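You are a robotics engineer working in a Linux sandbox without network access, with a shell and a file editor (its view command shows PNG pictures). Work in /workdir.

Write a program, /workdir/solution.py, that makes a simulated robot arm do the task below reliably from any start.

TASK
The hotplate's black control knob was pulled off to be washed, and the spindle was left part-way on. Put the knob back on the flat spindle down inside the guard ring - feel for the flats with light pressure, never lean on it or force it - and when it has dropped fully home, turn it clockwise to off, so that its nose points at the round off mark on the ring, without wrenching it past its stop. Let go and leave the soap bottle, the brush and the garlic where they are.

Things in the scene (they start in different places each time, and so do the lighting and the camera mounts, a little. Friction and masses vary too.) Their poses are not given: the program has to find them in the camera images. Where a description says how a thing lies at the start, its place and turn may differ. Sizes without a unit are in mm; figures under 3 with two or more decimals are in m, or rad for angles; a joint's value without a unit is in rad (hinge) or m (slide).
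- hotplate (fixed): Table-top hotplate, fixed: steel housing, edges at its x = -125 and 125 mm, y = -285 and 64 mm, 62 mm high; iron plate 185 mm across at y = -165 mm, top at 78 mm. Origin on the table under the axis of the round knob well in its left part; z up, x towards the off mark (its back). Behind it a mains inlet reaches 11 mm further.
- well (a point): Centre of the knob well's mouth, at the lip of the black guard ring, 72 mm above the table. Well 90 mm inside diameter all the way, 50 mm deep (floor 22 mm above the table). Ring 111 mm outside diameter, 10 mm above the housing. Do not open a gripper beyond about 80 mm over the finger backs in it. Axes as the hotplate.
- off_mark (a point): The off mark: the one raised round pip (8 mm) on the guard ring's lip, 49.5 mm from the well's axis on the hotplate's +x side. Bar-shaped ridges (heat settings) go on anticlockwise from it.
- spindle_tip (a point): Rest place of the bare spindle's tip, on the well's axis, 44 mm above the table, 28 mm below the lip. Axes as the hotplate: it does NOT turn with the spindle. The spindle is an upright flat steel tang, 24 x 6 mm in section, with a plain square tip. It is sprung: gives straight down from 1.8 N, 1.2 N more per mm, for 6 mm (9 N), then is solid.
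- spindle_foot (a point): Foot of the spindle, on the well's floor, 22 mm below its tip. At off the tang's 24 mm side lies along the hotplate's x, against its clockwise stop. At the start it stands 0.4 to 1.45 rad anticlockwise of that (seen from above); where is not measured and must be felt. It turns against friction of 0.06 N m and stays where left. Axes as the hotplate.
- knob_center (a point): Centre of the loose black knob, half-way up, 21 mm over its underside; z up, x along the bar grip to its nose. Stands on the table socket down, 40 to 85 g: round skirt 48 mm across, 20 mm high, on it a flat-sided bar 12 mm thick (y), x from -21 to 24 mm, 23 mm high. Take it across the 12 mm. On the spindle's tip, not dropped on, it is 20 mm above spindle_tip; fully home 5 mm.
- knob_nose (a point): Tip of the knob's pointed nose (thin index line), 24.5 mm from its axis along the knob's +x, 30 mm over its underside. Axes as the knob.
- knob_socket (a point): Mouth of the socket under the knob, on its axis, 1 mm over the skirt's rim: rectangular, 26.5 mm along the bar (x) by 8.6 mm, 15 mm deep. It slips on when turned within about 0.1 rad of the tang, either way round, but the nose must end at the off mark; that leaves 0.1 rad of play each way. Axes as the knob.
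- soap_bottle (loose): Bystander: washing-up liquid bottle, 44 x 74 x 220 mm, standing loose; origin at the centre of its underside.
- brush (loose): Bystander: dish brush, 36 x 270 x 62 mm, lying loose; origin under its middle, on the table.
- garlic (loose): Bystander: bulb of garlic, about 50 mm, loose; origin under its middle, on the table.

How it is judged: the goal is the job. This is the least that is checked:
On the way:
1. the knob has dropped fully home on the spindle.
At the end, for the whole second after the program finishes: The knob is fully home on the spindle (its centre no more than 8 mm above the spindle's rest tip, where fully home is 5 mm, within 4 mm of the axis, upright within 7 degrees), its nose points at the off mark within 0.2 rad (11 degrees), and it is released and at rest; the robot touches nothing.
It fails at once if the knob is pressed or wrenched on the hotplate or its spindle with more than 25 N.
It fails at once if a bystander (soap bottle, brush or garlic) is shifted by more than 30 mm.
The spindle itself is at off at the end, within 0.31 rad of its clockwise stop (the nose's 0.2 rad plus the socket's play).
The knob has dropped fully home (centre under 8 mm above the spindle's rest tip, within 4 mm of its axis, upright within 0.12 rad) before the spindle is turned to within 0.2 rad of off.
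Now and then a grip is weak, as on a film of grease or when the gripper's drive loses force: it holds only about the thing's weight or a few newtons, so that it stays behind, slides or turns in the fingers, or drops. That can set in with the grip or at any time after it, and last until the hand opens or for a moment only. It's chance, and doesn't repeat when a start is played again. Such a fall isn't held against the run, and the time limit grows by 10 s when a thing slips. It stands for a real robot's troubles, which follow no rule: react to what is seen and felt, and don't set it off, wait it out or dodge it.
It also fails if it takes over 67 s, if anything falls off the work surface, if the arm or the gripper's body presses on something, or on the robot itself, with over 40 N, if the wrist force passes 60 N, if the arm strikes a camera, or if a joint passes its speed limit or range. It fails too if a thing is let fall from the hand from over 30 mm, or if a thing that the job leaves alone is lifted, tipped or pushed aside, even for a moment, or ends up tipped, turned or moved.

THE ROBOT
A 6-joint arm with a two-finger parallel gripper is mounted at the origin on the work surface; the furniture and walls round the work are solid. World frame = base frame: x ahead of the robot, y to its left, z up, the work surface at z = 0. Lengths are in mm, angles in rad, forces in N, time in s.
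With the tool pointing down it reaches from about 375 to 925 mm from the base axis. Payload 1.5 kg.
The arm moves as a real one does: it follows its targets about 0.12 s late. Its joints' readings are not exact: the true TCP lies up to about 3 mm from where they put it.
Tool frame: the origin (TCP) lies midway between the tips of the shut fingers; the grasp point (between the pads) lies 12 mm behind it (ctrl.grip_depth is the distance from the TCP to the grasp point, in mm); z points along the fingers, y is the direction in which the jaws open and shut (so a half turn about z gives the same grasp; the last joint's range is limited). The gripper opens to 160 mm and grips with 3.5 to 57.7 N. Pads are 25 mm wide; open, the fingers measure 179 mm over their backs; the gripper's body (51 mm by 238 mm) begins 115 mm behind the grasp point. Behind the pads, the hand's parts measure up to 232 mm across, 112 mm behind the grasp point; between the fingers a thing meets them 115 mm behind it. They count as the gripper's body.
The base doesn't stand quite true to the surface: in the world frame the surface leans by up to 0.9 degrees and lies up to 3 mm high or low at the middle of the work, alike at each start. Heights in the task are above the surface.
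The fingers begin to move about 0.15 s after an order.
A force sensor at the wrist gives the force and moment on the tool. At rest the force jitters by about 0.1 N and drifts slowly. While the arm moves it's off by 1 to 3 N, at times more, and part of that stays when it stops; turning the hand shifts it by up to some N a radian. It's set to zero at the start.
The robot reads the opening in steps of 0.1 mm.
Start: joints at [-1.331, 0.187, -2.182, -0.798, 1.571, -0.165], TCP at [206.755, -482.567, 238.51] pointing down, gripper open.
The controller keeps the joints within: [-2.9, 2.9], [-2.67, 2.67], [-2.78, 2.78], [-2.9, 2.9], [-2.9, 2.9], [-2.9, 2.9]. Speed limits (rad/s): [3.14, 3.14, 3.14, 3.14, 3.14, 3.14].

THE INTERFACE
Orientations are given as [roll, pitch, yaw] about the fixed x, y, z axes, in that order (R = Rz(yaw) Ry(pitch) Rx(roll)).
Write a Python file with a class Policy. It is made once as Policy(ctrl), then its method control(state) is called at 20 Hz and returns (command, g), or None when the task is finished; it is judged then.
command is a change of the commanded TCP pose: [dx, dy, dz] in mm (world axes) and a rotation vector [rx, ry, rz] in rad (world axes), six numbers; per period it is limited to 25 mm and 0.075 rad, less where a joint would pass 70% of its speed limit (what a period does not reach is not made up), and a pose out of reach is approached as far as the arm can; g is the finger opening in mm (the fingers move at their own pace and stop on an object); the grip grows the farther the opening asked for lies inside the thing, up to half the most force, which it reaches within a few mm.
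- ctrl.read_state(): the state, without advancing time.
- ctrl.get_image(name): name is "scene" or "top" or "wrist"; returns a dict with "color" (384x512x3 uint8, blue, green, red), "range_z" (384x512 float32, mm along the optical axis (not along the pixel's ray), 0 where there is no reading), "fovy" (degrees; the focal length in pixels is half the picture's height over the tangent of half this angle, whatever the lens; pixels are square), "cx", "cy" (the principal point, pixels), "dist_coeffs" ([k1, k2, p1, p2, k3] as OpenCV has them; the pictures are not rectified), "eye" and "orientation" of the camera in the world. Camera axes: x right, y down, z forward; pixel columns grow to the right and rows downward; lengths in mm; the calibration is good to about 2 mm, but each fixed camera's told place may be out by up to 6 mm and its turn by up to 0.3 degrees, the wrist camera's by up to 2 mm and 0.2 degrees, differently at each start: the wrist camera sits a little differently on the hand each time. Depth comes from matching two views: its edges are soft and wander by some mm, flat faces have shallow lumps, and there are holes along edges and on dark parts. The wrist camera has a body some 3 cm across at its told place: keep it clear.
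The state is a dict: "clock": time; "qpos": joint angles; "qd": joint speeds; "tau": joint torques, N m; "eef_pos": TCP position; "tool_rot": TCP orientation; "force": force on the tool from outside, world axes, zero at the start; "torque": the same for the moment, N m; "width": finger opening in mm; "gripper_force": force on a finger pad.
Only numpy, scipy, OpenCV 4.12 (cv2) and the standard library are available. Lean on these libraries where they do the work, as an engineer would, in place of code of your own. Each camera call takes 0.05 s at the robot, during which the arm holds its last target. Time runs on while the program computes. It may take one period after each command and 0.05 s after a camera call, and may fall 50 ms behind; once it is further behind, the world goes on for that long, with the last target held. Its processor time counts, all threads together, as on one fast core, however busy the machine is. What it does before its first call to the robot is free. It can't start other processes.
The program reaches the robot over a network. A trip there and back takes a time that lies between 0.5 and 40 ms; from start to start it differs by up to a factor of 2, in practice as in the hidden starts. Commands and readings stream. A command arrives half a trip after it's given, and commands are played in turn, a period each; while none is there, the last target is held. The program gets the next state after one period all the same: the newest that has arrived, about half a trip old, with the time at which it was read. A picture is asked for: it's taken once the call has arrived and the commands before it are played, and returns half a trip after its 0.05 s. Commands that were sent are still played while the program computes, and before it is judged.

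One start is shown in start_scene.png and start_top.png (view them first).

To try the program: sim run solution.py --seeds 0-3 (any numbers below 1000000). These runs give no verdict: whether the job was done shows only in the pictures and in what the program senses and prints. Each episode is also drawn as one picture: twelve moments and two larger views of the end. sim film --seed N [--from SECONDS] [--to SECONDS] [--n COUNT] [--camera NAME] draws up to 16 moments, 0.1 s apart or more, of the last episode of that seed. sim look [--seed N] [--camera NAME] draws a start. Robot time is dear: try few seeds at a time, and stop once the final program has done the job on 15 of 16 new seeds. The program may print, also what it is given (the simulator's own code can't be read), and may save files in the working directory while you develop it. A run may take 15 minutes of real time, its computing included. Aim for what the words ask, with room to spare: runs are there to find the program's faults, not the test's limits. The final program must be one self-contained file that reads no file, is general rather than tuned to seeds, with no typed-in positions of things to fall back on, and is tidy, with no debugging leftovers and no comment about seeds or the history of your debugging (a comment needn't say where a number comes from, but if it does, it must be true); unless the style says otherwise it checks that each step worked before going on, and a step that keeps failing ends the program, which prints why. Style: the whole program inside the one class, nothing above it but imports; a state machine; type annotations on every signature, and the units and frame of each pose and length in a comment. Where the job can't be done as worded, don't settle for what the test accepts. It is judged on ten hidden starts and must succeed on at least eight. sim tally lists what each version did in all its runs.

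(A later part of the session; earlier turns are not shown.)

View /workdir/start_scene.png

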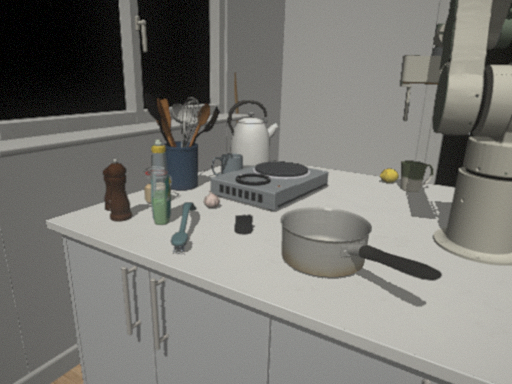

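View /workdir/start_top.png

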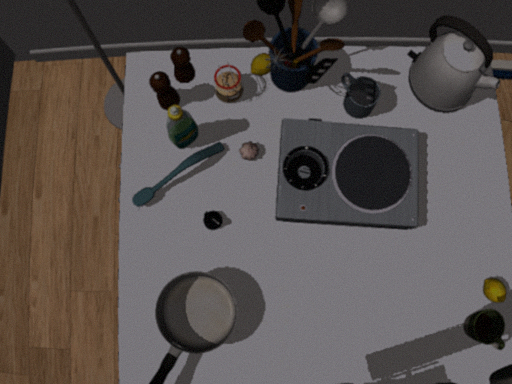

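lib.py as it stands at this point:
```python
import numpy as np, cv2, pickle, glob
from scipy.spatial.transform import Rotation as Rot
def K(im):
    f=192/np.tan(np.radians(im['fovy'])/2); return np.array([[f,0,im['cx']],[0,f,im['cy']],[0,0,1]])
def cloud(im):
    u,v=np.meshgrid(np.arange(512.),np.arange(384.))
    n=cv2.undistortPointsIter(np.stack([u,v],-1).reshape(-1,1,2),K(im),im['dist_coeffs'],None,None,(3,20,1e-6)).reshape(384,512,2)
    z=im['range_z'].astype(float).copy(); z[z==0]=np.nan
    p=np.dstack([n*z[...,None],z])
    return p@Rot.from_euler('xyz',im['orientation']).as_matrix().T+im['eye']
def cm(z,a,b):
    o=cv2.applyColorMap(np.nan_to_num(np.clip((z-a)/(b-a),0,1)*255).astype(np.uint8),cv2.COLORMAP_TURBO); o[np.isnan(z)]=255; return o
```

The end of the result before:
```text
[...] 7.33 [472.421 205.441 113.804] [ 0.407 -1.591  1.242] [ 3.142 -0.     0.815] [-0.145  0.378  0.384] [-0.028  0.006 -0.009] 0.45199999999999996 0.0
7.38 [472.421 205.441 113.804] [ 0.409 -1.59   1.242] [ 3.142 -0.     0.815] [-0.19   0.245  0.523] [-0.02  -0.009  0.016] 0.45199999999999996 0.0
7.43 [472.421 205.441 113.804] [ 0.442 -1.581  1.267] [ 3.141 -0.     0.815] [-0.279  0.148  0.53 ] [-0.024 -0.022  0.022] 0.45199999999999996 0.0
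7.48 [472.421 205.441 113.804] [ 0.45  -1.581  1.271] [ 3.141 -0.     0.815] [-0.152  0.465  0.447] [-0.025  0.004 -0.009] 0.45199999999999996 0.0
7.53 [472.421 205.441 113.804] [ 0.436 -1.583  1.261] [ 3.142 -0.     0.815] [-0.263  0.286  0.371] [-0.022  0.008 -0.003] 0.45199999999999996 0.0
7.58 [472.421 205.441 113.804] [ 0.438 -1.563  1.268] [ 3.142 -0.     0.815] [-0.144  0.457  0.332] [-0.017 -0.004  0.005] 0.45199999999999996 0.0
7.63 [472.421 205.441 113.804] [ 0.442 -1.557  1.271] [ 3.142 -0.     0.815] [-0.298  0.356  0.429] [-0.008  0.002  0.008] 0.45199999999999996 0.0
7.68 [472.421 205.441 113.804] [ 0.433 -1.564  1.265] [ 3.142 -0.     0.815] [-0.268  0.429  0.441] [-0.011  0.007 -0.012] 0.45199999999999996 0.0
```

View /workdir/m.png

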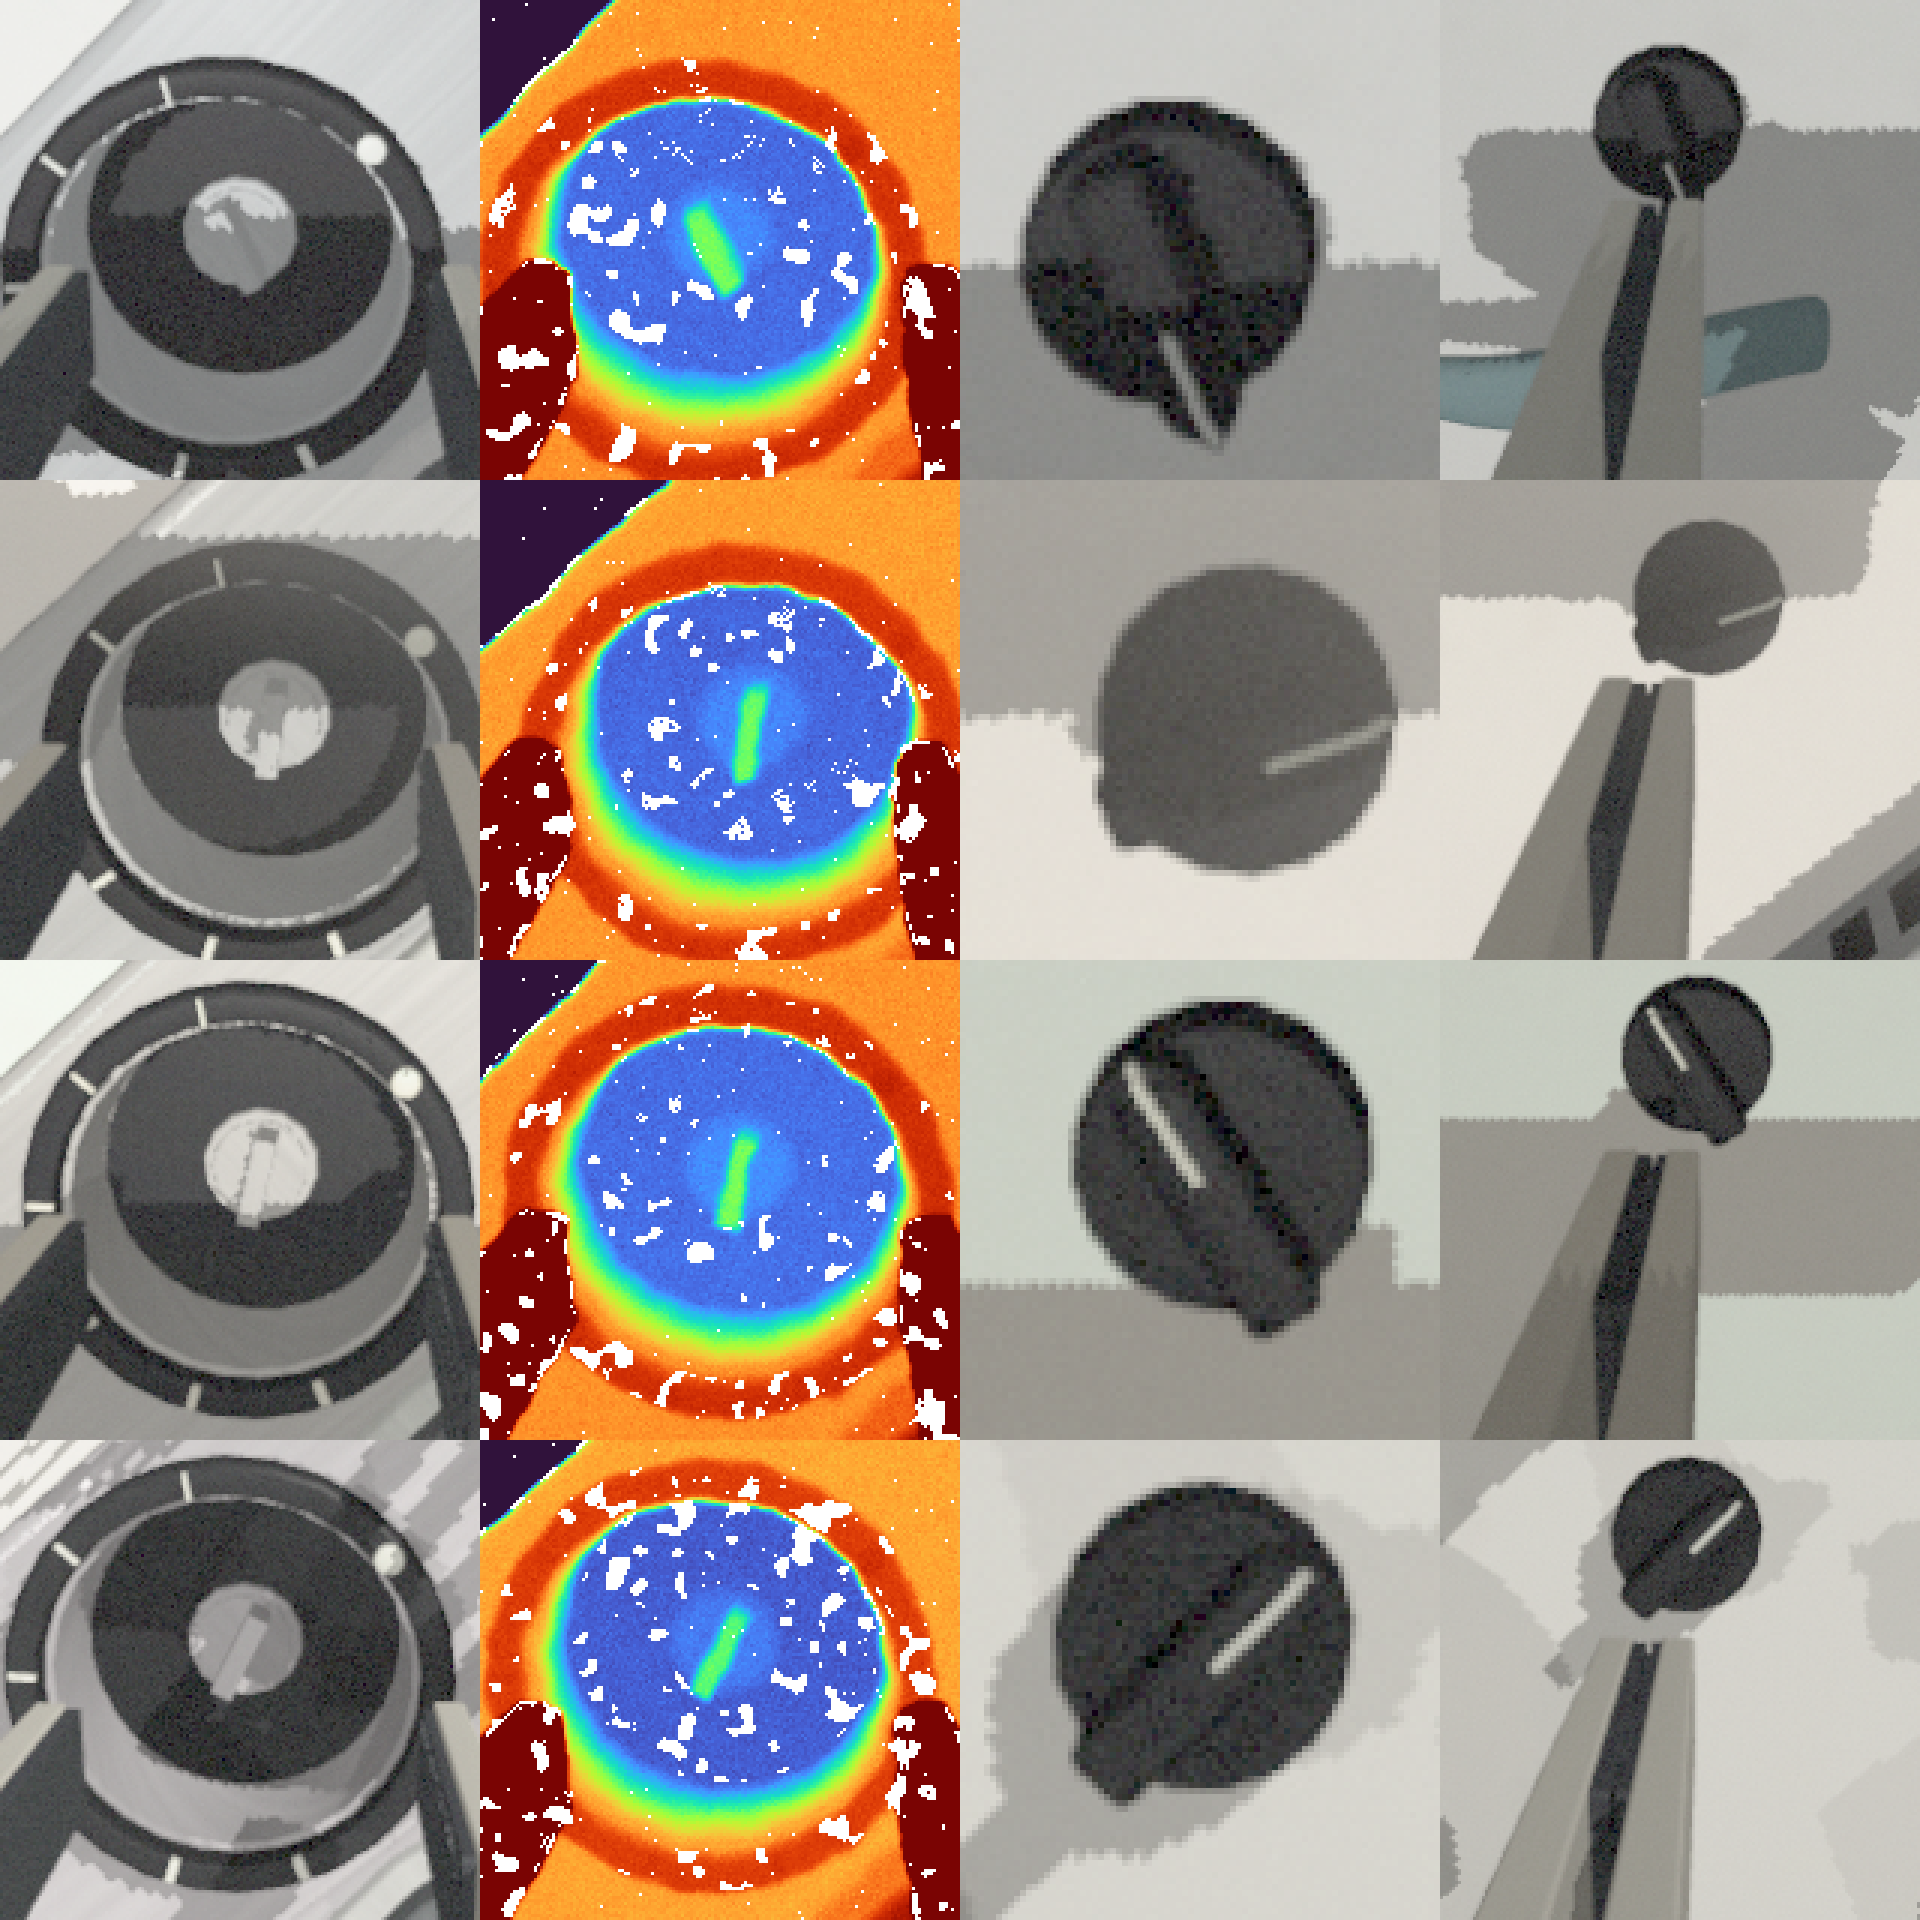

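```bash
cd /workdir; cat > t1.py <<'E'
from lib import *
from scipy.optimize import least_squares
np.set_printoptions(precision=2,suppress=True,linewidth=200)
def sample(im,P,a):
    R=Rot.from_euler('xyz',im['orientation']).as_matrix()
    uv=cv2.projectPoints((P.reshape(-1,3)-im['eye'])@R,np.zeros(3),np.zeros(3),K(im),im['dist_coeffs'])[0].reshape(*P.shape[:2],2).astype(np.float32)
    return cv2.remap(a,uv,None,cv2.INTER_LINEAR)
def outline(im,c,R,z0,z1,free=False):
    g=cv2.cvtColor(im['color'],cv2.COLOR_BGR2GRAY).astype(np.float32); Z=cloud(im)[...,2].astype(np.float32)
    for span in(6,3):
        a=np.linspace(0,2*np.pi,120,endpoint=False); r=np.arange(R-span,R+span+.1,.25)
        e=im['eye']; U=np.c_[np.cos(a),np.sin(a)]
        z=np.where(U@(e[:2]-c)>R,z0,z1)
        P=np.dstack([c+U[:,None]*r[None,:,None],z[:,None]+0*r])
        G=sample(im,P,g); D=cv2.GaussianBlur(np.gradient(G,axis=1),(9,1),2)
        k=D.argmax(1); ok=(D.max(1)>1)&(k>0)&(k<len(r)-1)&~(sample(im,P,Z)>z1+8).any(1)
        E=P[np.arange(120),k][ok]
        s=least_squares(lambda x:np.linalg.norm(E[:,:2]-x[:2],axis=1)-(x[2] if free else R),np.r_[c,R],loss='cauchy',f_scale=.3); c=s.x[:2]
    return s.x,ok.sum(),np.median(abs(s.fun))
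for f in sorted(glob.glob('data/p_*')):
    d,l=pickle.load(open(f,'rb'))
    im=d['w1'];P=cloud(im).reshape(-1,3);c=im['st']['eef_pos'][:2];r=np.linalg.norm(P[:,:2]-c,axis=1)
    Q=P[(r>65)&(r<110)&(abs(P[:,2]-62)<8)]
    A=np.c_[Q[:,:2]-c,np.ones(len(Q))];s=least_squares(lambda x:A@x-Q[:,2],[0,0,62],loss='cauchy',f_scale=.5);zh=s.x[2]
    print('housing',s.x*[1000,1000,1],np.median(abs(s.fun)))
    L=P[(r<68)&(abs(P[:,2]-zh-10)<2)];s=least_squares(lambda x:np.linalg.norm(L[:,:2]-x,axis=1)-50,c,loss='soft_l1',f_scale=3);c=s.x;print(' lip',c,np.median(L[:,2])-zh)
    r=np.linalg.norm(P[:,:2]-c,axis=1);T=P[(r<20)&(P[:,2]>zh-22)&(P[:,2]<zh)]
    w,v=np.linalg.eigh(np.cov(T[:,:2].T));print(' tang',T.mean(0)-[0,0,zh-62],np.arctan(v[1,1]/v[0,1]),np.sqrt(12*w),np.percentile(T[:,2],75)-zh+62)
    print(' ring',outline(im,c,55.5,zh,zh+10),outline(im,c,55.5,zh,zh+10,True))
    im=d['k1'];P=cloud(im).reshape(-1,3);c=im['st']['eef_pos'][:2];r=np.linalg.norm(P[:,:2]-c,axis=1)
    zt=np.median(P[(r>40)&(r<70)&(abs(P[:,2])<10),2]);B=P[(r<40)&(P[:,2]>zt+38)&(P[:,2]<zt+50)];S=P[(r<40)&(abs(P[:,2]-zt-20)<4)]
    print('table',zt,'bar',B.mean(0),np.median(B[:,2])-zt,'skirt',np.median(S[:,2])-zt)
    print(' knob',outline(im,B.mean(0)[:2],24,zt,zt+19),outline(im,B.mean(0)[:2],24,zt,zt+19,True))
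    im=d['k2'];st=im['st'];P=(cloud(im).reshape(-1,3)-st['eef_pos'])@Rot.from_euler('xyz',st['tool_rot']).as_matrix()
    F=P[(abs(P[:,1])<20)&(P[:,2]>-30)&(P[:,2]<-5)];print(' finger x',np.median(F[:,0]),'y',F[:,1].mean())
    P=cloud(d['top']).reshape(-1,3);b=P[(P[:,0]>550)&(P[:,0]<760)&(P[:,1]>200)&(P[:,1]<450)];print(' bottle top',np.sort(b[:,2])[-60::10])
E
python3 t1.py
```

```text
housing [-5.45 -2.91 61.89] 0.5103114612559523
 lip [625.64 -85.7 ] 9.78060859106364
 tang [624.95 -85.79  43.4 ] 0.9842360304803766 [ 6.66 22.51] 44.414249977654336
 ring (array([624.19, -86.78,  55.5 ]), np.int64(60), np.float64(0.31252709604644124)) (array([625.6 , -85.92,  54.02]), np.int64(93), np.float64(0.21301525877500893))
table -1.0488605185273059 bar [625.55 193.23  40.84] 42.147142713306124 skirt 19.491027867283435
 knob (array([624.58, 192.98,  24.  ]), np.int64(79), np.float64(0.41038142205668393)) (array([626.05, 193.85,  22.57]), np.int64(108), np.float64(0.17671159245972667))
 finger x 8.95046883338833 y 0.12141727900645485
 bottle top [205.25 207.07 208.77 210.93 212.45 215.72]
housing [-3.8  -5.32 61.39] 0.5149395980787581
 lip [563.2   81.98] 9.773028375173318
 tang [562.29  81.48  43.37] 0.9237705167787568 [ 5.1  24.91] 44.385007662244725
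 ring (array([565.15,  81.24,  55.5 ]), np.int64(63), np.float64(0.4766039714383794)) (array([563.2 ,  81.95,  54.02]), np.int64(90), np.float64(0.2297159201495269))
table -0.5774629145589074 bar [484.44 241.09  41.27] 42.10597485237275 skirt 19.440007788984445
 knob (array([483.52, 240.03,  24.  ]), np.int64(67), np.float64(0.23066357065193088)) (array([484.37, 241.45,  22.68]), np.int64(95), np.float64(0.1724384813169344))
 finger x 9.221209808289965 y -1.310986490096683
 bottle top [206.46 207.84 209.79 212.04 214.98 218.16]
housing [-1.37 -5.8  62.26] 0.509169495058508
 lip [ 588.41 -133.13] 9.780033854193434
 tang [ 587.36 -133.88   43.26] 0.5807103796946421 [ 4.85 24.69] 44.200555661390254
 ring (array([ 587.31, -134.16,   55.5 ]), np.int64(64), np.float64(0.2896874631478674)) (array([ 588.5 , -133.22,   54.13]), np.int64(93), np.float64(0.12509827434040943))
table -0.30156364150406034 bar [449.38 188.99  41.51] 42.07055312782569 skirt 19.585638509703642
 knob (array([448.36, 187.78,  24.  ]), np.int64(81), np.float64(0.2585167159986561)) (array([449.61, 188.72,  22.7 ]), np.int64(106), np.float64(0.15887802278662377))
 finger x 11.319258298694276 y -0.5182061592826985
 bottle top [197.33 198.33 200.39 202.97 205.05 208.11]
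housing [-3.8  -2.14 60.64] 0.504632817750128
 lip [536.55 -24.5 ] 9.793093099140108
 tang [535.83 -24.57  43.1 ] 0.3419272033901974 [ 4.89 23.82] 44.061274397263475
 ring (array([535.65, -25.57,  55.5 ]), np.int64(78), np.float64(0.3919266739245657)) (array([536.54, -24.43,  54.28]), np.int64(93), np.float64(0.04389279833380755))
table -2.2259107290329325 bar [479.47 207.95  39.7 ] 42.218184218445344 skirt 19.641360874630294
 knob (array([477.51, 206.92,  24.  ]), np.int64(84), np.float64(0.28390706492821316)) (array([478.82, 207.85,  22.69]), np.int64(107), np.float64(0.15353393378111946))
 finger x 8.92671280121535 y -1.0794420872258645
 bottle top [193.49 195.6  198.83 200.35 201.81 204.02]
```

```bash
cd /workdir; cat > solution.py <<'E'
from typing import Any, Callable, Generator, Optional

import cv2
import numpy as np
from scipy.optimize import least_squares
from scipy.spatial.transform import Rotation


class Policy:
    """Puts the hotplate's knob back on its spindle and turns it to off.

    A state machine: each state is a generator that yields one command per period and
    returns the next state. Lengths are in mm, angles in rad, forces in N, times in s.
    Poses are in the world frame unless a comment says otherwise; a "height" is measured
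    from the table. The knob frame has its origin at the centre of the knob's underside,
    z up and x towards the nose. A yaw is an angle about world z, anticlockwise from x.
    """

    State = Generator[np.ndarray, None, str]
    Motion = Generator[np.ndarray, None, Any]

    class Failure(Exception):
        """The job cannot go on; the message says why."""

    PERIOD = 0.05           # s
    MAX_VISITS = 5          # of any one state

    # Hotplate: heights in mm above the table, radii in mm from the well's axis.
    HOUSING_HEIGHT = 62.0
    LIP_HEIGHT = 72.0
    TIP_HEIGHT = 44.0
    WELL_RADIUS = 45.0
    RING_RADIUS = 55.5
    PIP_RADIUS = 49.5
    TANG_RANGE = (0.4, 1.45)    # rad anticlockwise of off

    # Knob: mm, knob frame.
    SKIRT_RADIUS = 24.0
    SKIRT_TOP = 20.0
    BAR_TOP = 43.0
    BAR_WIDTH = 12.0
    # Height of the knob's underside, mm above the table.
    ON_TIP = 43.0
    HOME = 28.0
    HOVER = 82.0

    # Hand.
    OPEN = 34.0             # mm between the pads
    SHUT = 4.0              # mm between the pads, asked for when gripping the bar
    TIP_GAP = 3.0           # mm between the finger tips and the top of the skirt
    LOOK_HEIGHT = 115.0     # mm, TCP above the table
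    WRIST_RANGE = 2.84      # rad, usable range of the last joint
    PRESS = 4.0             # N, the light pressure on the spindle

    def __init__(self, ctrl: Any) -> None:
        self.ctrl = ctrl
        self.state: dict = {}
        self.rays: dict[str, np.ndarray] = {}   # per camera: pixel rays, camera frame, z = 1
        self.opening = 70.0                     # mm, asked of the fingers
        self.pos = np.zeros(3)                  # commanded TCP position, mm, world
        self.rot = Rotation.identity()          # commanded tool orientation, world
        self.arm_offset = 0.0                   # mm, of the arm's plane from the base axis
        self.tare_force = np.zeros(3)           # N, world
        self.tare_torque = np.zeros(3)          # N m, world
        self.obstacles = np.zeros((0, 3))       # points on things, mm, world
        self.well = np.zeros(3)                 # table point on the well's axis, mm, world
        self.off_yaw = 0.0                      # of the off mark from the well's axis
        self.tang_yaw = 0.0                     # of the spindle's long side
        self.knob = np.zeros(3)                 # knob frame's origin, mm, world
        self.knob_yaw = 0.0
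        self.held_pos = np.zeros(3)             # knob frame's origin, mm, tool frame
        self.held_rot = Rotation.identity()     # knob frame's orientation, tool frame
        self.visits: dict[str, int] = {}
        self.machine = self.run()

    def control(self, state: dict) -> Optional[tuple[np.ndarray, float]]:
        self.state = state
        try:
            return next(self.machine), self.opening
        except StopIteration:
            return None

    def run(self) -> Motion:
        states: dict[str, Callable[[], Policy.State]] = {
            "survey": self.survey, "inspect_well": self.inspect_well,
            "inspect_knob": self.inspect_knob, "grasp": self.grasp, "carry": self.carry,
            "feel": self.feel, "turn": self.turn, "release": self.release,
        }
        name = "survey"
        try:
            while name != "done":
                self.visits[name] = self.visits.get(name, 0) + 1
                if self.visits[name] > self.MAX_VISITS:
                    raise self.Failure("this step keeps failing")
                self.report(name)
                name = yield from states[name]()
            self.report("done")
        except self.Failure as why:
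            self.report(f"gave up in {name}: {why}")

    def report(self, text: str) -> None:
        print(f"{self.state['clock']:5.1f} s  {text}")

    # ------------------------------------------------------------------ states

    def survey(self) -> State:
        yield from self.wait(0.7)
        self.pos, self.rot = self.tool_pose()
        self.arm_offset = np.hypot(*self.pos[:2]) * np.sin(
            np.arctan2(self.pos[1], self.pos[0]) - self.state["qpos"][0])
        view = self.look("top")
        heights = self.table_heights(view)
        self.well, self.off_yaw = self.find_hotplate(view, heights)
        self.knob = self.find_knob(view, heights)
        points = np.dstack([view["points"][..., :2], heights])[heights > 12]
        self.obstacles = points[(self.distance_to_path(points, np.zeros(3), self.pos) > 200) & (points[:, 2] < 400)]
        return "inspect_well"

    def inspect_well(self) -> State:
        rot = self.pointing_down(self.off_yaw + np.mean(self.TANG_RANGE))
        yield from self.travel(self.well + [0, 0, self.LOOK_HEIGHT], rot)
        yield from self.settle(1.5)
        view = self.look("wrist")
        self.well = self.measure_well(view)
        self.off_yaw = self.measure_off_mark(view)
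        self.tang_yaw = self.measure_tang(view)
        print("well", self.well, self.off_yaw, self.tang_yaw - self.off_yaw)
        return "inspect_knob"

    def inspect_knob(self) -> State:
        self.opening = self.OPEN
        yield from self.travel(self.knob + [0, 0, self.LOOK_HEIGHT], self.rot)
        yield from self.settle(1.5)
        view = self.look("wrist")
        self.knob, self.knob_yaw = self.measure_knob(view, self.knob)
        print("knob", self.knob, self.knob_yaw)
        return "grasp"

    def grasp(self) -> State:
        pos, rot = self.plan_grasp()
        yield from self.move(np.r_[pos[:2], self.pos[2]], rot)
        yield from self.move(pos + [0, 0, 22], rot)
        yield from self.settle(1.0)
        self.look("wrist")
        yield from self.move(pos, rot, speed=60)
        yield from self.settle(0.7)
        self.opening = self.SHUT
        yield from self.wait(0.8)
        view = self.look("wrist")
        pos, rot = self.tool_pose()
        centre = self.fit_outline(view, self.knob[:2], self.SKIRT_RADIUS - 1, self.knob[2], self.knob[2] + self.SKIRT_TOP - 1)
        self.held_pos = rot.inv().apply(np.r_[centre, self.knob[2]] - pos)
        self.held_rot = rot.inv() * Rotation.from_euler("z", self.yaw_of(rot))
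        print("held", self.held_pos, self.state["width"], self.state["gripper_force"])
        return "carry"

    def carry(self) -> State:
        pos, rot = self.tool_for_knob(self.well + [0, 0, self.HOVER], self.tang_yaw)
        yield from self.travel(pos, rot)
        yield from self.settle(0.5)
        view = self.look("wrist")
        self.well = self.measure_well(view)
        print("well", self.well, self.state["width"], self.state["gripper_force"])
        if self.state["width"] < 9:
            raise self.Failure("lost")
        return "feel"

    def feel(self) -> State:
        yield from self.move(*self.tool_for_knob(self.well + [0, 0, self.ON_TIP + 5], self.tang_yaw), speed=80)
        yield from self.settle(0.3)
        yield from self.tare()
        target, yaw = self.knob_for_tool(self.pos, self.rot)
        shift = np.zeros(2)
        searched = 0.0
        pressed = 0
        for _ in range(int(16 / self.PERIOD)):
            force = self.force()
            height = self.knob_for_tool(*self.tool_pose())[0][2] - self.well[2]
            target[2] += np.clip(0.15 * (force[2] - self.PRESS), -0.6, 1.0)
            if height < self.ON_TIP - 4:
                target[:2] += self.give_way(force)
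            elif force[2] > 0.6 * self.PRESS:
                searched += self.PERIOD
            pressed = pressed + 1 if force[2] > 0.7 * self.PRESS and height < self.HOME + 1 else 0
            if pressed >= 3:
                print("home", height, searched, target - self.well)
                return "turn"
            shift, twist = self.search_pattern(searched)
            yield self.command(*self.tool_for_knob(target + np.r_[shift, 0], yaw + twist))
        raise self.Failure("no drop")

    def turn(self) -> State:
        target, yaw = self.knob_for_tool(self.pos, self.rot)
        end = self.off_yaw - 0.06
        while yaw > end:
            force = self.force()
            target[:2] += self.give_way(force)
            target[2] += np.clip(0.1 * (force[2] - 2.5), -0.2, 0.5)
            yaw = max(end, yaw - self.PERIOD * np.clip(2.0 * (yaw - end), 0.12, 0.6))
            yield self.command(*self.tool_for_knob(target, yaw))
        yield from self.wait(0.3)
        yield from self.move(*self.tool_for_knob(target + [0, 0, 1], self.off_yaw))
        yield from self.wait(0.2)
        return "release"

    def release(self) -> State:
        self.opening = self.OPEN
        yield from self.wait(0.6)
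        yield from self.move(np.r_[self.pos[:2], self.well[2] + self.LOOK_HEIGHT], self.rot)
        yield from self.settle(1.5)
        view = self.look("wrist")
        knob, yaw = self.measure_knob(view, self.well)
        print("final", knob - self.well, yaw - self.off_yaw)
        return "done"

    # ------------------------------------------------------------------ motion

    def tool_pose(self) -> tuple[np.ndarray, Rotation]:
        """The measured TCP position (mm, world) and tool orientation."""
        return np.array(self.state["eef_pos"]), Rotation.from_euler("xyz", self.state["tool_rot"])

    @staticmethod
    def pointing_down(yaw: float, tilt: float = 0.0) -> Rotation:
        """The tool orientation with its x at this yaw, leant by tilt about the jaws' axis."""
        return Rotation.from_euler("xyz", [np.pi, tilt, yaw])

    @staticmethod
    def yaw_of(rot: Rotation) -> float:
        return float(rot.as_euler("xyz")[2])

    @staticmethod
    def wrap(angle: float) -> float:
        return (angle + np.pi) % (2 * np.pi) - np.pi

    def tool_for_knob(self, pos: np.ndarray, yaw: float) -> tuple[np.ndarray, Rotation]:
        """The tool pose that holds the knob upright at pos (mm, world) with this yaw."""
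        rot = Rotation.from_euler("z", yaw) * self.held_rot.inv()
        return pos - rot.apply(self.held_pos), rot

    def knob_for_tool(self, pos: np.ndarray, rot: Rotation) -> tuple[np.ndarray, float]:
        """The held knob's position (mm, world) and yaw for a tool pose."""
        return pos + rot.apply(self.held_pos), self.yaw_of(rot * self.held_rot)

    def shoulder_yaw(self, pos: np.ndarray) -> float:
        """The first joint's angle for a tool that points down at pos (mm, world)."""
        return np.arctan2(pos[1], pos[0]) - np.arcsin(self.arm_offset / np.hypot(*pos[:2]))

    def command(self, pos: np.ndarray, rot: Rotation) -> np.ndarray:
        """The command that takes the commanded pose to pos (mm, world) and rot."""
        step = np.r_[pos - self.pos, (rot * self.rot.inv()).as_rotvec()]
        self.pos, self.rot = np.array(pos, float), rot
        return step

    def wait(self, seconds: float) -> Motion:
        for _ in range(round(seconds / self.PERIOD)):
            yield np.zeros(6)

    def move(self, pos: np.ndarray, rot: Rotation, speed: float = 400.0) -> Motion:
        """A straight move to pos (mm, world) at up to speed (mm/s), the way round the wrist allows."""
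        start, first, last = self.pos, self.rot.as_euler("xyz"), rot.as_euler("xyz")
        change = self.wrap(last - first)
        here, there = self.shoulder_yaw(start), self.shoulder_yaw(pos)
        change[2] = there + self.wrap(last[2] - there) - here - self.wrap(first[2] - here)
        distance = np.linalg.norm(pos - start)
        seconds = max(np.pi / 2 * distance / speed, np.pi / 2 * np.linalg.norm(change) / 1.35,
                      np.sqrt(distance / 250), 0.2)
        phases = np.linspace(0, np.pi, int(np.ceil(seconds / self.PERIOD)) + 1)[1:]
        for share in (1 - np.cos(phases)) / 2:
            yield self.command(start + share * (pos - start), Rotation.from_euler("xyz", first + share * change))

    def travel(self, pos: np.ndarray, rot: Rotation) -> Motion:
        """Goes up, across and down to pos (mm, world), high enough to clear what is in the way."""
        away = self.distance_to_path(self.obstacles, self.pos, pos)
        tops = self.obstacles[:, 2]
        level = max(pos[2], tops[away < 45].max(initial=0) + 35, tops[away < 145].max(initial=0) - 100)
        if level > self.pos[2] + 3:
            yield from self.move(np.r_[self.pos[:2], level], self.rot)
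        yield from self.move(np.r_[pos[:2], level], rot)
        if level > pos[2]:
            yield from self.move(pos, rot)

    def settle(self, tolerance: float) -> Motion:
        """Waits for the TCP to stay within tolerance (mm) of its target."""
        near = 0
        for _ in range(30):
            yield np.zeros(6)
            near = near + 1 if np.linalg.norm(self.state["eef_pos"] - self.pos) < tolerance else 0
            if near >= 3:
                return

    def tare(self) -> Motion:
        readings = []
        for _ in range(5):
            yield np.zeros(6)
            readings.append(np.r_[self.state["force"], self.state["torque"]])
        self.tare_force, self.tare_torque = np.split(np.mean(readings, axis=0), 2)

    def force(self) -> np.ndarray:
        """The force on the tool since the last tare, N, world."""
        return self.state["force"] - self.tare_force

    @staticmethod
    def give_way(force: np.ndarray) -> np.ndarray:
        """The step (mm, world x and y) that yields to a sideways force."""
        size = np.linalg.norm(force[:2]) + 1e-9
        return force[:2] / size * np.clip(0.02 * (size - 1.0), 0, 0.25)

    @staticmethod
    def search_pattern(seconds: float) -> tuple[np.ndarray, float]:
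        """The knob's shift (mm, world x and y) and twist after feeling for this long."""
        twist = 0.14 * np.sin(2 * np.pi * seconds / 1.3)
        angle = 7.0 * np.sqrt(max(seconds - 1.3, 0))
        return 0.17 * angle * np.array([np.cos(angle), np.sin(angle)]), twist

    @staticmethod
    def distance_to_path(points: np.ndarray, start: np.ndarray, end: np.ndarray) -> np.ndarray:
        """The horizontal distance (mm) of points from a straight path, all in mm, world."""
        along, offsets = (end - start)[:2], points[:, :2] - start[:2]
        share = np.clip(offsets @ along / (along @ along + 1e-9), 0, 1)
        return np.linalg.norm(offsets - share[:, None] * along, axis=1)

    def plan_grasp(self) -> tuple[np.ndarray, Rotation]:
        """The plainest grasp of the bar (TCP in mm, world) that the wrist and the surroundings allow."""
        away = np.linalg.norm(self.obstacles[:, :2] - self.knob[:2], axis=1)
        points = self.obstacles[(away > 40) & (away < 280)]
        # Boxes in the tool frame, mm, open towards the wrist: centre x, y, half sizes x, y, front z.
        boxes = np.array([[0, 0, 13, self.OPEN / 2 + 12, 0], [0, 0, 16, self.OPEN / 2 + 28, -60],
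                          [0, 0, 27, 119, -122], [45, 8, 50, 35, -180]])
        shoulder = self.shoulder_yaw(self.knob)
        options = []
        for tilt in (0, 0.2, -0.2, 0.35, -0.35, 0.5, -0.5):
            for skew in (0, 0.15, -0.15, 0.31, -0.31):
                yaw = self.knob_yaw + skew
                if abs(self.wrap(yaw - shoulder)) > self.WRIST_RANGE:
                    continue
                rot = self.pointing_down(yaw, tilt)
                pos = self.knob + [0, 0, self.SKIRT_TOP + self.TIP_GAP + 12.5 * abs(np.sin(tilt))]
                local = rot.inv().apply(points - pos)[:, None]
                outside = np.dstack([abs(local[..., :2] - boxes[:, :2]) - boxes[:, 2:4], local[..., 2] - boxes[:, 4]])
                room = np.linalg.norm(np.maximum(outside, 0), axis=2).min(initial=100)
                options.append((min(room, 15) - 4 * abs(tilt) - 2 * abs(skew), room, pos, rot, tilt, skew))
        _, room, pos, rot, tilt, skew = max(options, key=lambda option: option[0])
        print("plan", room, tilt, skew)
        if room < 2:
            raise self.Failure("there is no room for the hand at the knob")
        return pos, rot

    # ------------------------------------------------------------------ vision

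    def look(self, camera: str) -> dict:
        """A picture with its "gray" levels and "points" (mm, world; NaN where there is no depth)."""
        view = dict(self.ctrl.get_image(camera))
        rows, cols = view["range_z"].shape
        focal = rows / 2 / np.tan(np.radians(view["fovy"]) / 2)
        view["matrix"] = np.array([[focal, 0, view["cx"]], [0, focal, view["cy"]], [0, 0, 1]])
        view["axes"] = Rotation.from_euler("xyz", view["orientation"]).as_matrix()
        if camera not in self.rays:
            pixels = np.dstack(np.meshgrid(np.arange(cols), np.arange(rows))).reshape(-1, 1, 2)
            flat = cv2.undistortPoints(pixels.astype(np.float32), view["matrix"], view["dist_coeffs"])
            self.rays[camera] = np.dstack([flat.reshape(rows, cols, 2), np.ones((rows, cols))])
        view["rays"] = self.rays[camera] @ view["axes"].T
        depth = np.where(view["range_z"] > 0, view["range_z"], np.nan)
        view["points"] = view["eye"] + view["rays"] * depth[..., None]
        view["gray"] = cv2.cvtColor(view["color"], cv2.COLOR_BGR2GRAY).astype(np.float32)
        return view

    @staticmethod
    def sample(view: dict, layer: np.ndarray, grid: np.ndarray) -> np.ndarray:
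        """The values of a layer of the picture where it shows a grid of points (mm, world)."""
        local = (grid.reshape(-1, 3) - view["eye"]) @ view["axes"]
        pixels = cv2.projectPoints(local, np.zeros(3), np.zeros(3), view["matrix"], view["dist_coeffs"])[0]
        pixels = pixels.reshape(*grid.shape[:2], 2).astype(np.float32)
        return cv2.remap(layer.astype(np.float32), pixels, None, cv2.INTER_LINEAR)

    @staticmethod
    def points_near(view: dict, centre: np.ndarray, inner: float, outer: float) -> np.ndarray:
        """The points (mm, world) between two horizontal distances (mm) from centre."""
        points = view["points"].reshape(-1, 3)
        away = np.hypot(points[:, 0] - centre[0], points[:, 1] - centre[1])
        return points[(away >= inner) & (away < outer)]

    @staticmethod
    def fit_plane(points: np.ndarray, level: float, bands: tuple[float, ...]) -> np.ndarray:
        """[a, b, c] of the plane z = a x + b y + c (mm, world) near z = level, in narrowing bands (mm)."""
        design = np.c_[points[:, :2], np.ones(len(points))]
        plane = np.array([0, 0, level])
        for band in bands:
            near = abs(design @ plane - points[:, 2]) < band
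            if near.sum() < 200:
                raise Policy.Failure("a flat face is not where it should be")
            plane = np.linalg.lstsq(design[near], points[near, 2], rcond=None)[0]
        return plane

    def table_heights(self, view: dict) -> np.ndarray:
        """Each pixel's height above the table, mm."""
        points = view["points"]
        some = points[::3, ::3].reshape(-1, 3)
        plane = self.fit_plane(some[np.isfinite(some[:, 2])], 0.0, (22, 10, 6, 4))
        return points[..., 2] - points[..., :2] @ plane[:2] - plane[2]

    def find_hotplate(self, view: dict, heights: np.ndarray) -> tuple[np.ndarray, float]:
        """Roughly, from overhead: the table point under the well (mm, world) and the yaw of off."""
        raised = ((heights > 50) & (heights < 90)).astype(np.uint8)
        raised = cv2.morphologyEx(raised, cv2.MORPH_CLOSE, np.ones((3, 3)))
        raised = cv2.morphologyEx(raised, cv2.MORPH_OPEN, np.ones((3, 3)))
        contours = cv2.findContours(raised, cv2.RETR_EXTERNAL, cv2.CHAIN_APPROX_NONE)[0]
        filled = cv2.drawContours(np.zeros_like(raised), [max(contours, key=cv2.contourArea)], 0, 1, -1)
        housing = cv2.morphologyEx(filled, cv2.MORPH_OPEN, np.ones((21, 21))) > 0
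        floor = view["points"][housing & (heights < 40), :2]
        if len(floor) < 100:
            raise self.Failure("the hotplate's well is not in sight")
        well = np.median(floor, axis=0)
        high = view["points"][housing & (heights > 71), :2]
        across = well - np.median(high[np.linalg.norm(high - well, axis=1) > 68], axis=0)
        return np.r_[well, 0], np.arctan2(across[1], across[0]) - np.pi / 2

    def find_knob(self, view: dict, heights: np.ndarray) -> np.ndarray:
        """Roughly, from overhead: the knob's position (mm, world), a low spot darker than all round it."""
        shade = np.log(view["gray"] + 5)
        inside = cv2.blur(shade, (11, 11))
        around = np.min([np.roll(cv2.blur(shade, (5, 5)), (round(15 * np.sin(a)), round(15 * np.cos(a))), (0, 1))
                         for a in np.arange(8) * np.pi / 4], axis=0)
        score = cv2.blur(shade, (31, 31)) + around - 2 * inside
        known = np.nan_to_num(heights, nan=self.SKIRT_TOP)
        level = cv2.blur(known, (9, 9))
        score[(level < 10) | (level > 45) | (cv2.erode(known, np.ones((21, 21))) > 8)] = -np.inf
        pixel = np.unravel_index(score.argmax(), score.shape)
        print("knob score", score[pixel])
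        if score[pixel] < 0.3:
            raise self.Failure("the knob is not in sight")
        ray = view["rays"][pixel]
        return np.r_[(view["eye"] + ray * (self.SKIRT_TOP - view["eye"][2]) / ray[2])[:2], 0]

    def fit_outline(self, view: dict, centre: np.ndarray, radius: float, low: float, high: float) -> np.ndarray:
        """The axis (mm, world x and y) of a dark upright cylinder between world z = low and high (mm)."""
        angles = np.linspace(0, 2 * np.pi, 120, endpoint=False)
        spokes = np.c_[np.cos(angles), np.sin(angles)]
        for span in (5, 3):
            radii = np.arange(radius - span, radius + span, 0.25)
            levels = np.where(spokes @ (view["eye"][:2] - centre) > radius, low, high)
            grid = np.dstack([centre + spokes[:, None] * radii[:, None], np.repeat(levels[:, None], len(radii), 1)])
            slope = cv2.GaussianBlur(np.gradient(self.sample(view, view["gray"], grid), axis=1), (9, 1), 2)
            edge = slope.argmax(axis=1)
            hidden = (self.sample(view, view["points"][..., 2], grid) > high + 6).any(axis=1)
            good = (slope.max(axis=1) > 1) & (edge > 0) & (edge < len(radii) - 1) & ~hidden
            rim = grid[good, edge[good], :2]
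            if len(rim) < 25:
                raise self.Failure("a round outline cannot be made out")
            fit = least_squares(lambda c: np.linalg.norm(rim - c[:2], axis=1) - c[2],
                                np.r_[centre, radius], loss="cauchy", f_scale=0.4)
            centre, radius = fit.x[:2], fit.x[2]
        print("outline", fit.x, len(rim), np.median(abs(fit.fun)))
        return centre

    def measure_well(self, view: dict) -> np.ndarray:
        """The table point on the well's axis (mm, world), from the housing and the guard ring."""
        plane = self.fit_plane(self.points_near(view, self.well, 62, 115), self.well[2] + self.HOUSING_HEIGHT, (7, 3, 2))
        housing = plane @ np.r_[self.well[:2], 1]
        lip = housing + self.LIP_HEIGHT - self.HOUSING_HEIGHT
        ring = self.points_near(view, self.well, 28, 70)
        ring = ring[abs(ring[:, 2] - lip) < 2, :2]
        if len(ring) < 300:
            raise self.Failure("the guard ring is not in sight")
        middle = (self.WELL_RADIUS + self.RING_RADIUS) / 2
        centre = least_squares(lambda c: np.linalg.norm(ring - c, axis=1) - middle,
                               self.well[:2], loss="soft_l1", f_scale=3).x
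        return np.r_[self.fit_outline(view, centre, self.RING_RADIUS - 1, housing, lip), housing - self.HOUSING_HEIGHT]

    def measure_off_mark(self, view: dict) -> float:
        """The yaw of the round pip: the widest bright spot on the lip near the hotplate's +x side."""
        angles = self.off_yaw + np.arange(-0.35, 0.35, 0.005)
        radii = self.PIP_RADIUS + np.linspace(-2, 2, 5)
        spokes = np.c_[np.cos(angles), np.sin(angles), np.zeros(len(angles))]
        grid = self.well + [0, 0, self.LIP_HEIGHT + 1.5] + spokes[:, None] * radii[:, None]
        profile = np.log(self.sample(view, view["gray"], grid).mean(axis=1) + 5)
        width = round(6 / self.PIP_RADIUS / 0.005) | 1
        smooth = np.convolve(profile - np.median(profile), np.ones(width) / width, "same")
        print("pip", smooth.max(), angles[smooth.argmax()] - self.off_yaw)
        if smooth.max() < 0.25:
            raise self.Failure("the off mark is not in sight")
        return float(angles[smooth > 0.8 * smooth.max()].mean())

    def measure_tang(self, view: dict) -> float:
        """The yaw of the tang's long side as it looks: the place to start feeling."""
        points = self.points_near(view, self.well, 0, 16)
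        tip = points[abs(points[:, 2] - self.well[2] - self.TIP_HEIGHT) < 5, :2]
        middle = self.off_yaw + np.mean(self.TANG_RANGE)
        if len(tip) < 40:
            return middle
        side = np.linalg.eigh(np.cov(tip.T))[1][:, 1]
        return middle + self.wrap(2 * (np.arctan2(side[1], side[0]) - middle)) / 2

    def measure_knob(self, view: dict, near: np.ndarray) -> tuple[np.ndarray, float]:
        """The position (mm, world) and yaw of the upright knob near a point, from its bar and index line."""
        points = self.points_near(view, near, 0, 36)
        points = points[points[:, 2] < self.pos[2] - 10]
        bar = points[points[:, 2] > np.percentile(points[:, 2], 97) - 4]
        top, centre = np.median(bar[:, 2]), bar[:, :2].mean(axis=0)
        steps = np.arange(-30, 30, 0.5)
        grid = np.dstack([*np.meshgrid(centre[0] + steps, centre[1] + steps), np.full((len(steps),) * 2, top)])
        gray = self.sample(view, view["gray"], grid)
        ridge = cv2.morphologyEx(gray, cv2.MORPH_TOPHAT, cv2.getStructuringElement(cv2.MORPH_ELLIPSE, (11, 11)))
        ridge[np.linalg.norm(grid[..., :2] - centre, axis=2) > 26] = 0
        ridge[self.sample(view, view["points"][..., 2], grid) < top - 6] = 0
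        count, labels, stats, _ = cv2.connectedComponentsWithStats((ridge > 0.4 * ridge.max()).astype(np.uint8))
        line = grid[labels == 1 + stats[1:, cv2.CC_STAT_AREA].argmax(), :2]
        along = np.linalg.eigh(np.cov(line.T))[1][:, 1]
        along *= np.sign(along @ (line.mean(axis=0) - centre))
        print("line", ridge.max(), np.percentile((line - centre) @ along, [1, 99]), (line.mean(0) - centre) @ [-along[1], along[0]])
        return np.r_[centre - 1.0 * along, top + 0.8 - self.BAR_TOP], float(np.arctan2(along[1], along[0]))
E
cat > mk.sh <<'E'
#!/bin/bash
# dev build: solution + recorder (+ optional extra file)
cat solution.py > dev.py
cat >> dev.py <<'F'

import pickle, time
np.set_printoptions(precision=2, suppress=True)
Base = Policy
class Policy(Base):
    def __init__(s, c):
        super().__init__(c); s.ims=[]; s.log=[]; s.tag=''; s.fn='data/r_%d.pkl'%(time.time()*10); print(s.fn)
    def report(s, t):
        s.tag=t; super().report(t)
    def look(s, cam):
        v=super().look(cam)
        s.ims.append(dict({k:v[k] for k in ('color','range_z','fovy','cx','cy','dist_coeffs','eye','orientation')},cam=cam,st=s.state,tag=s.tag,
            me={k:getattr(s,k) for k in ('pos','rot','well','off_yaw','tang_yaw','knob','held_pos','held_rot','opening')}))
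        return v
    def control(s, st):
        try: r=super().control(st)
        except Exception:
            import traceback; print(traceback.format_exc()); r=None
        s.log.append((s.tag,st,s.pos.copy(),s.rot,s.tare_force,s.tare_torque,s.opening))
        if r is None or st['clock']>66 and len(s.log)%100==0: pickle.dump((s.ims,s.log),open(s.fn,'wb'))
        return r
F
[ -n "$1" ] && cat $1 >> dev.py
true
E
chmod +x mk.sh; ./mk.sh; cat > t2.py <<'E'
from lib import *
from solution import Policy
class C:
    def get_image(s,n): return s.im
for f in sorted(glob.glob('data/p_*')):
    d,l=pickle.load(open(f,'rb')); c=C(); p=Policy(c)
    c.im=d['top']; v=p.look('top'); h=p.table_heights(v); p.well,p.off_yaw=p.find_hotplate(v,h); p.knob=p.find_knob(v,h)
    c.im=d['w1']; v=p.look('wrist'); p.well=p.measure_well(v); p.off_yaw=p.measure_off_mark(v); print(p.well,p.off_yaw,p.measure_tang(v))
    c.im=d['k1']; v=p.look('wrist'); p.pos=d['k1']['st']['eef_pos']; print(p.knob,p.measure_knob(v,p.knob));print()
E
python3 t2.py
```

```text
knob score 3.8343692
outline [625.5796429  -85.9011156   54.02124544] 94 0.2043788765532959
pip 1.6909909248352053 0.09000000000000041
[ 6.25579643e+02 -8.59011156e+01 -1.08401001e-01] -0.23546522435061804 0.9827101479556272
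line 69.79492 [ 3.83097172 19.55029328] -0.44889205621589495
[631.43291413 198.43286684   0.        ] (array([626.09014957, 194.10432949,  -1.0783845 ]), -2.177561844060665)

knob score 4.187829
outline [563.18798653  81.93364265  54.0247544 ] 86 0.2085177477881075
pip 1.041703357696533 0.04000000000000037
[563.18798653  81.93364265  -0.61271909] 0.22608921310919253 0.9313831585719354
line 58.40332 [ 3.8748436 21.6701084] -0.6139760739239679
[478.24259943 245.6696858    0.        ] (array([483.46162288, 241.1588678 ,  -0.60175119]), -0.12435157944681388)

knob score 2.2434664
outline [ 588.52418985 -133.22923984   54.16235303] 92 0.02229800495448231
pip 1.5992684173583986 0.04000000000000037
[ 5.88524190e+02 -1.33229240e+02  2.60144406e-01] -0.06886844283565642 0.5696030316358117
line 139.02344 [ 3.60264107 22.10379294] 0.5559475025459102
[444.26914759 184.37769728   0.        ] (array([ 4.49117520e+02,  1.87858393e+02, -3.74862849e-01]), 1.3187830477264062)

knob score 2.2227416
outline [536.50946228 -24.44743272  54.29937299] 95 0.024824061263082342
pip 1.817867088317871 0.03000000000000036
[536.50946228 -24.44743272  -1.37779409] -0.057080788146420036 0.33326544272448355
line 132.38086 [ 3.34650817 22.11350481] -0.8916794816606375
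[467.86613537 206.78764955   0.        ] (array([477.94441958, 208.04461122,  -2.12135364]), 0.04233410167816429)
```

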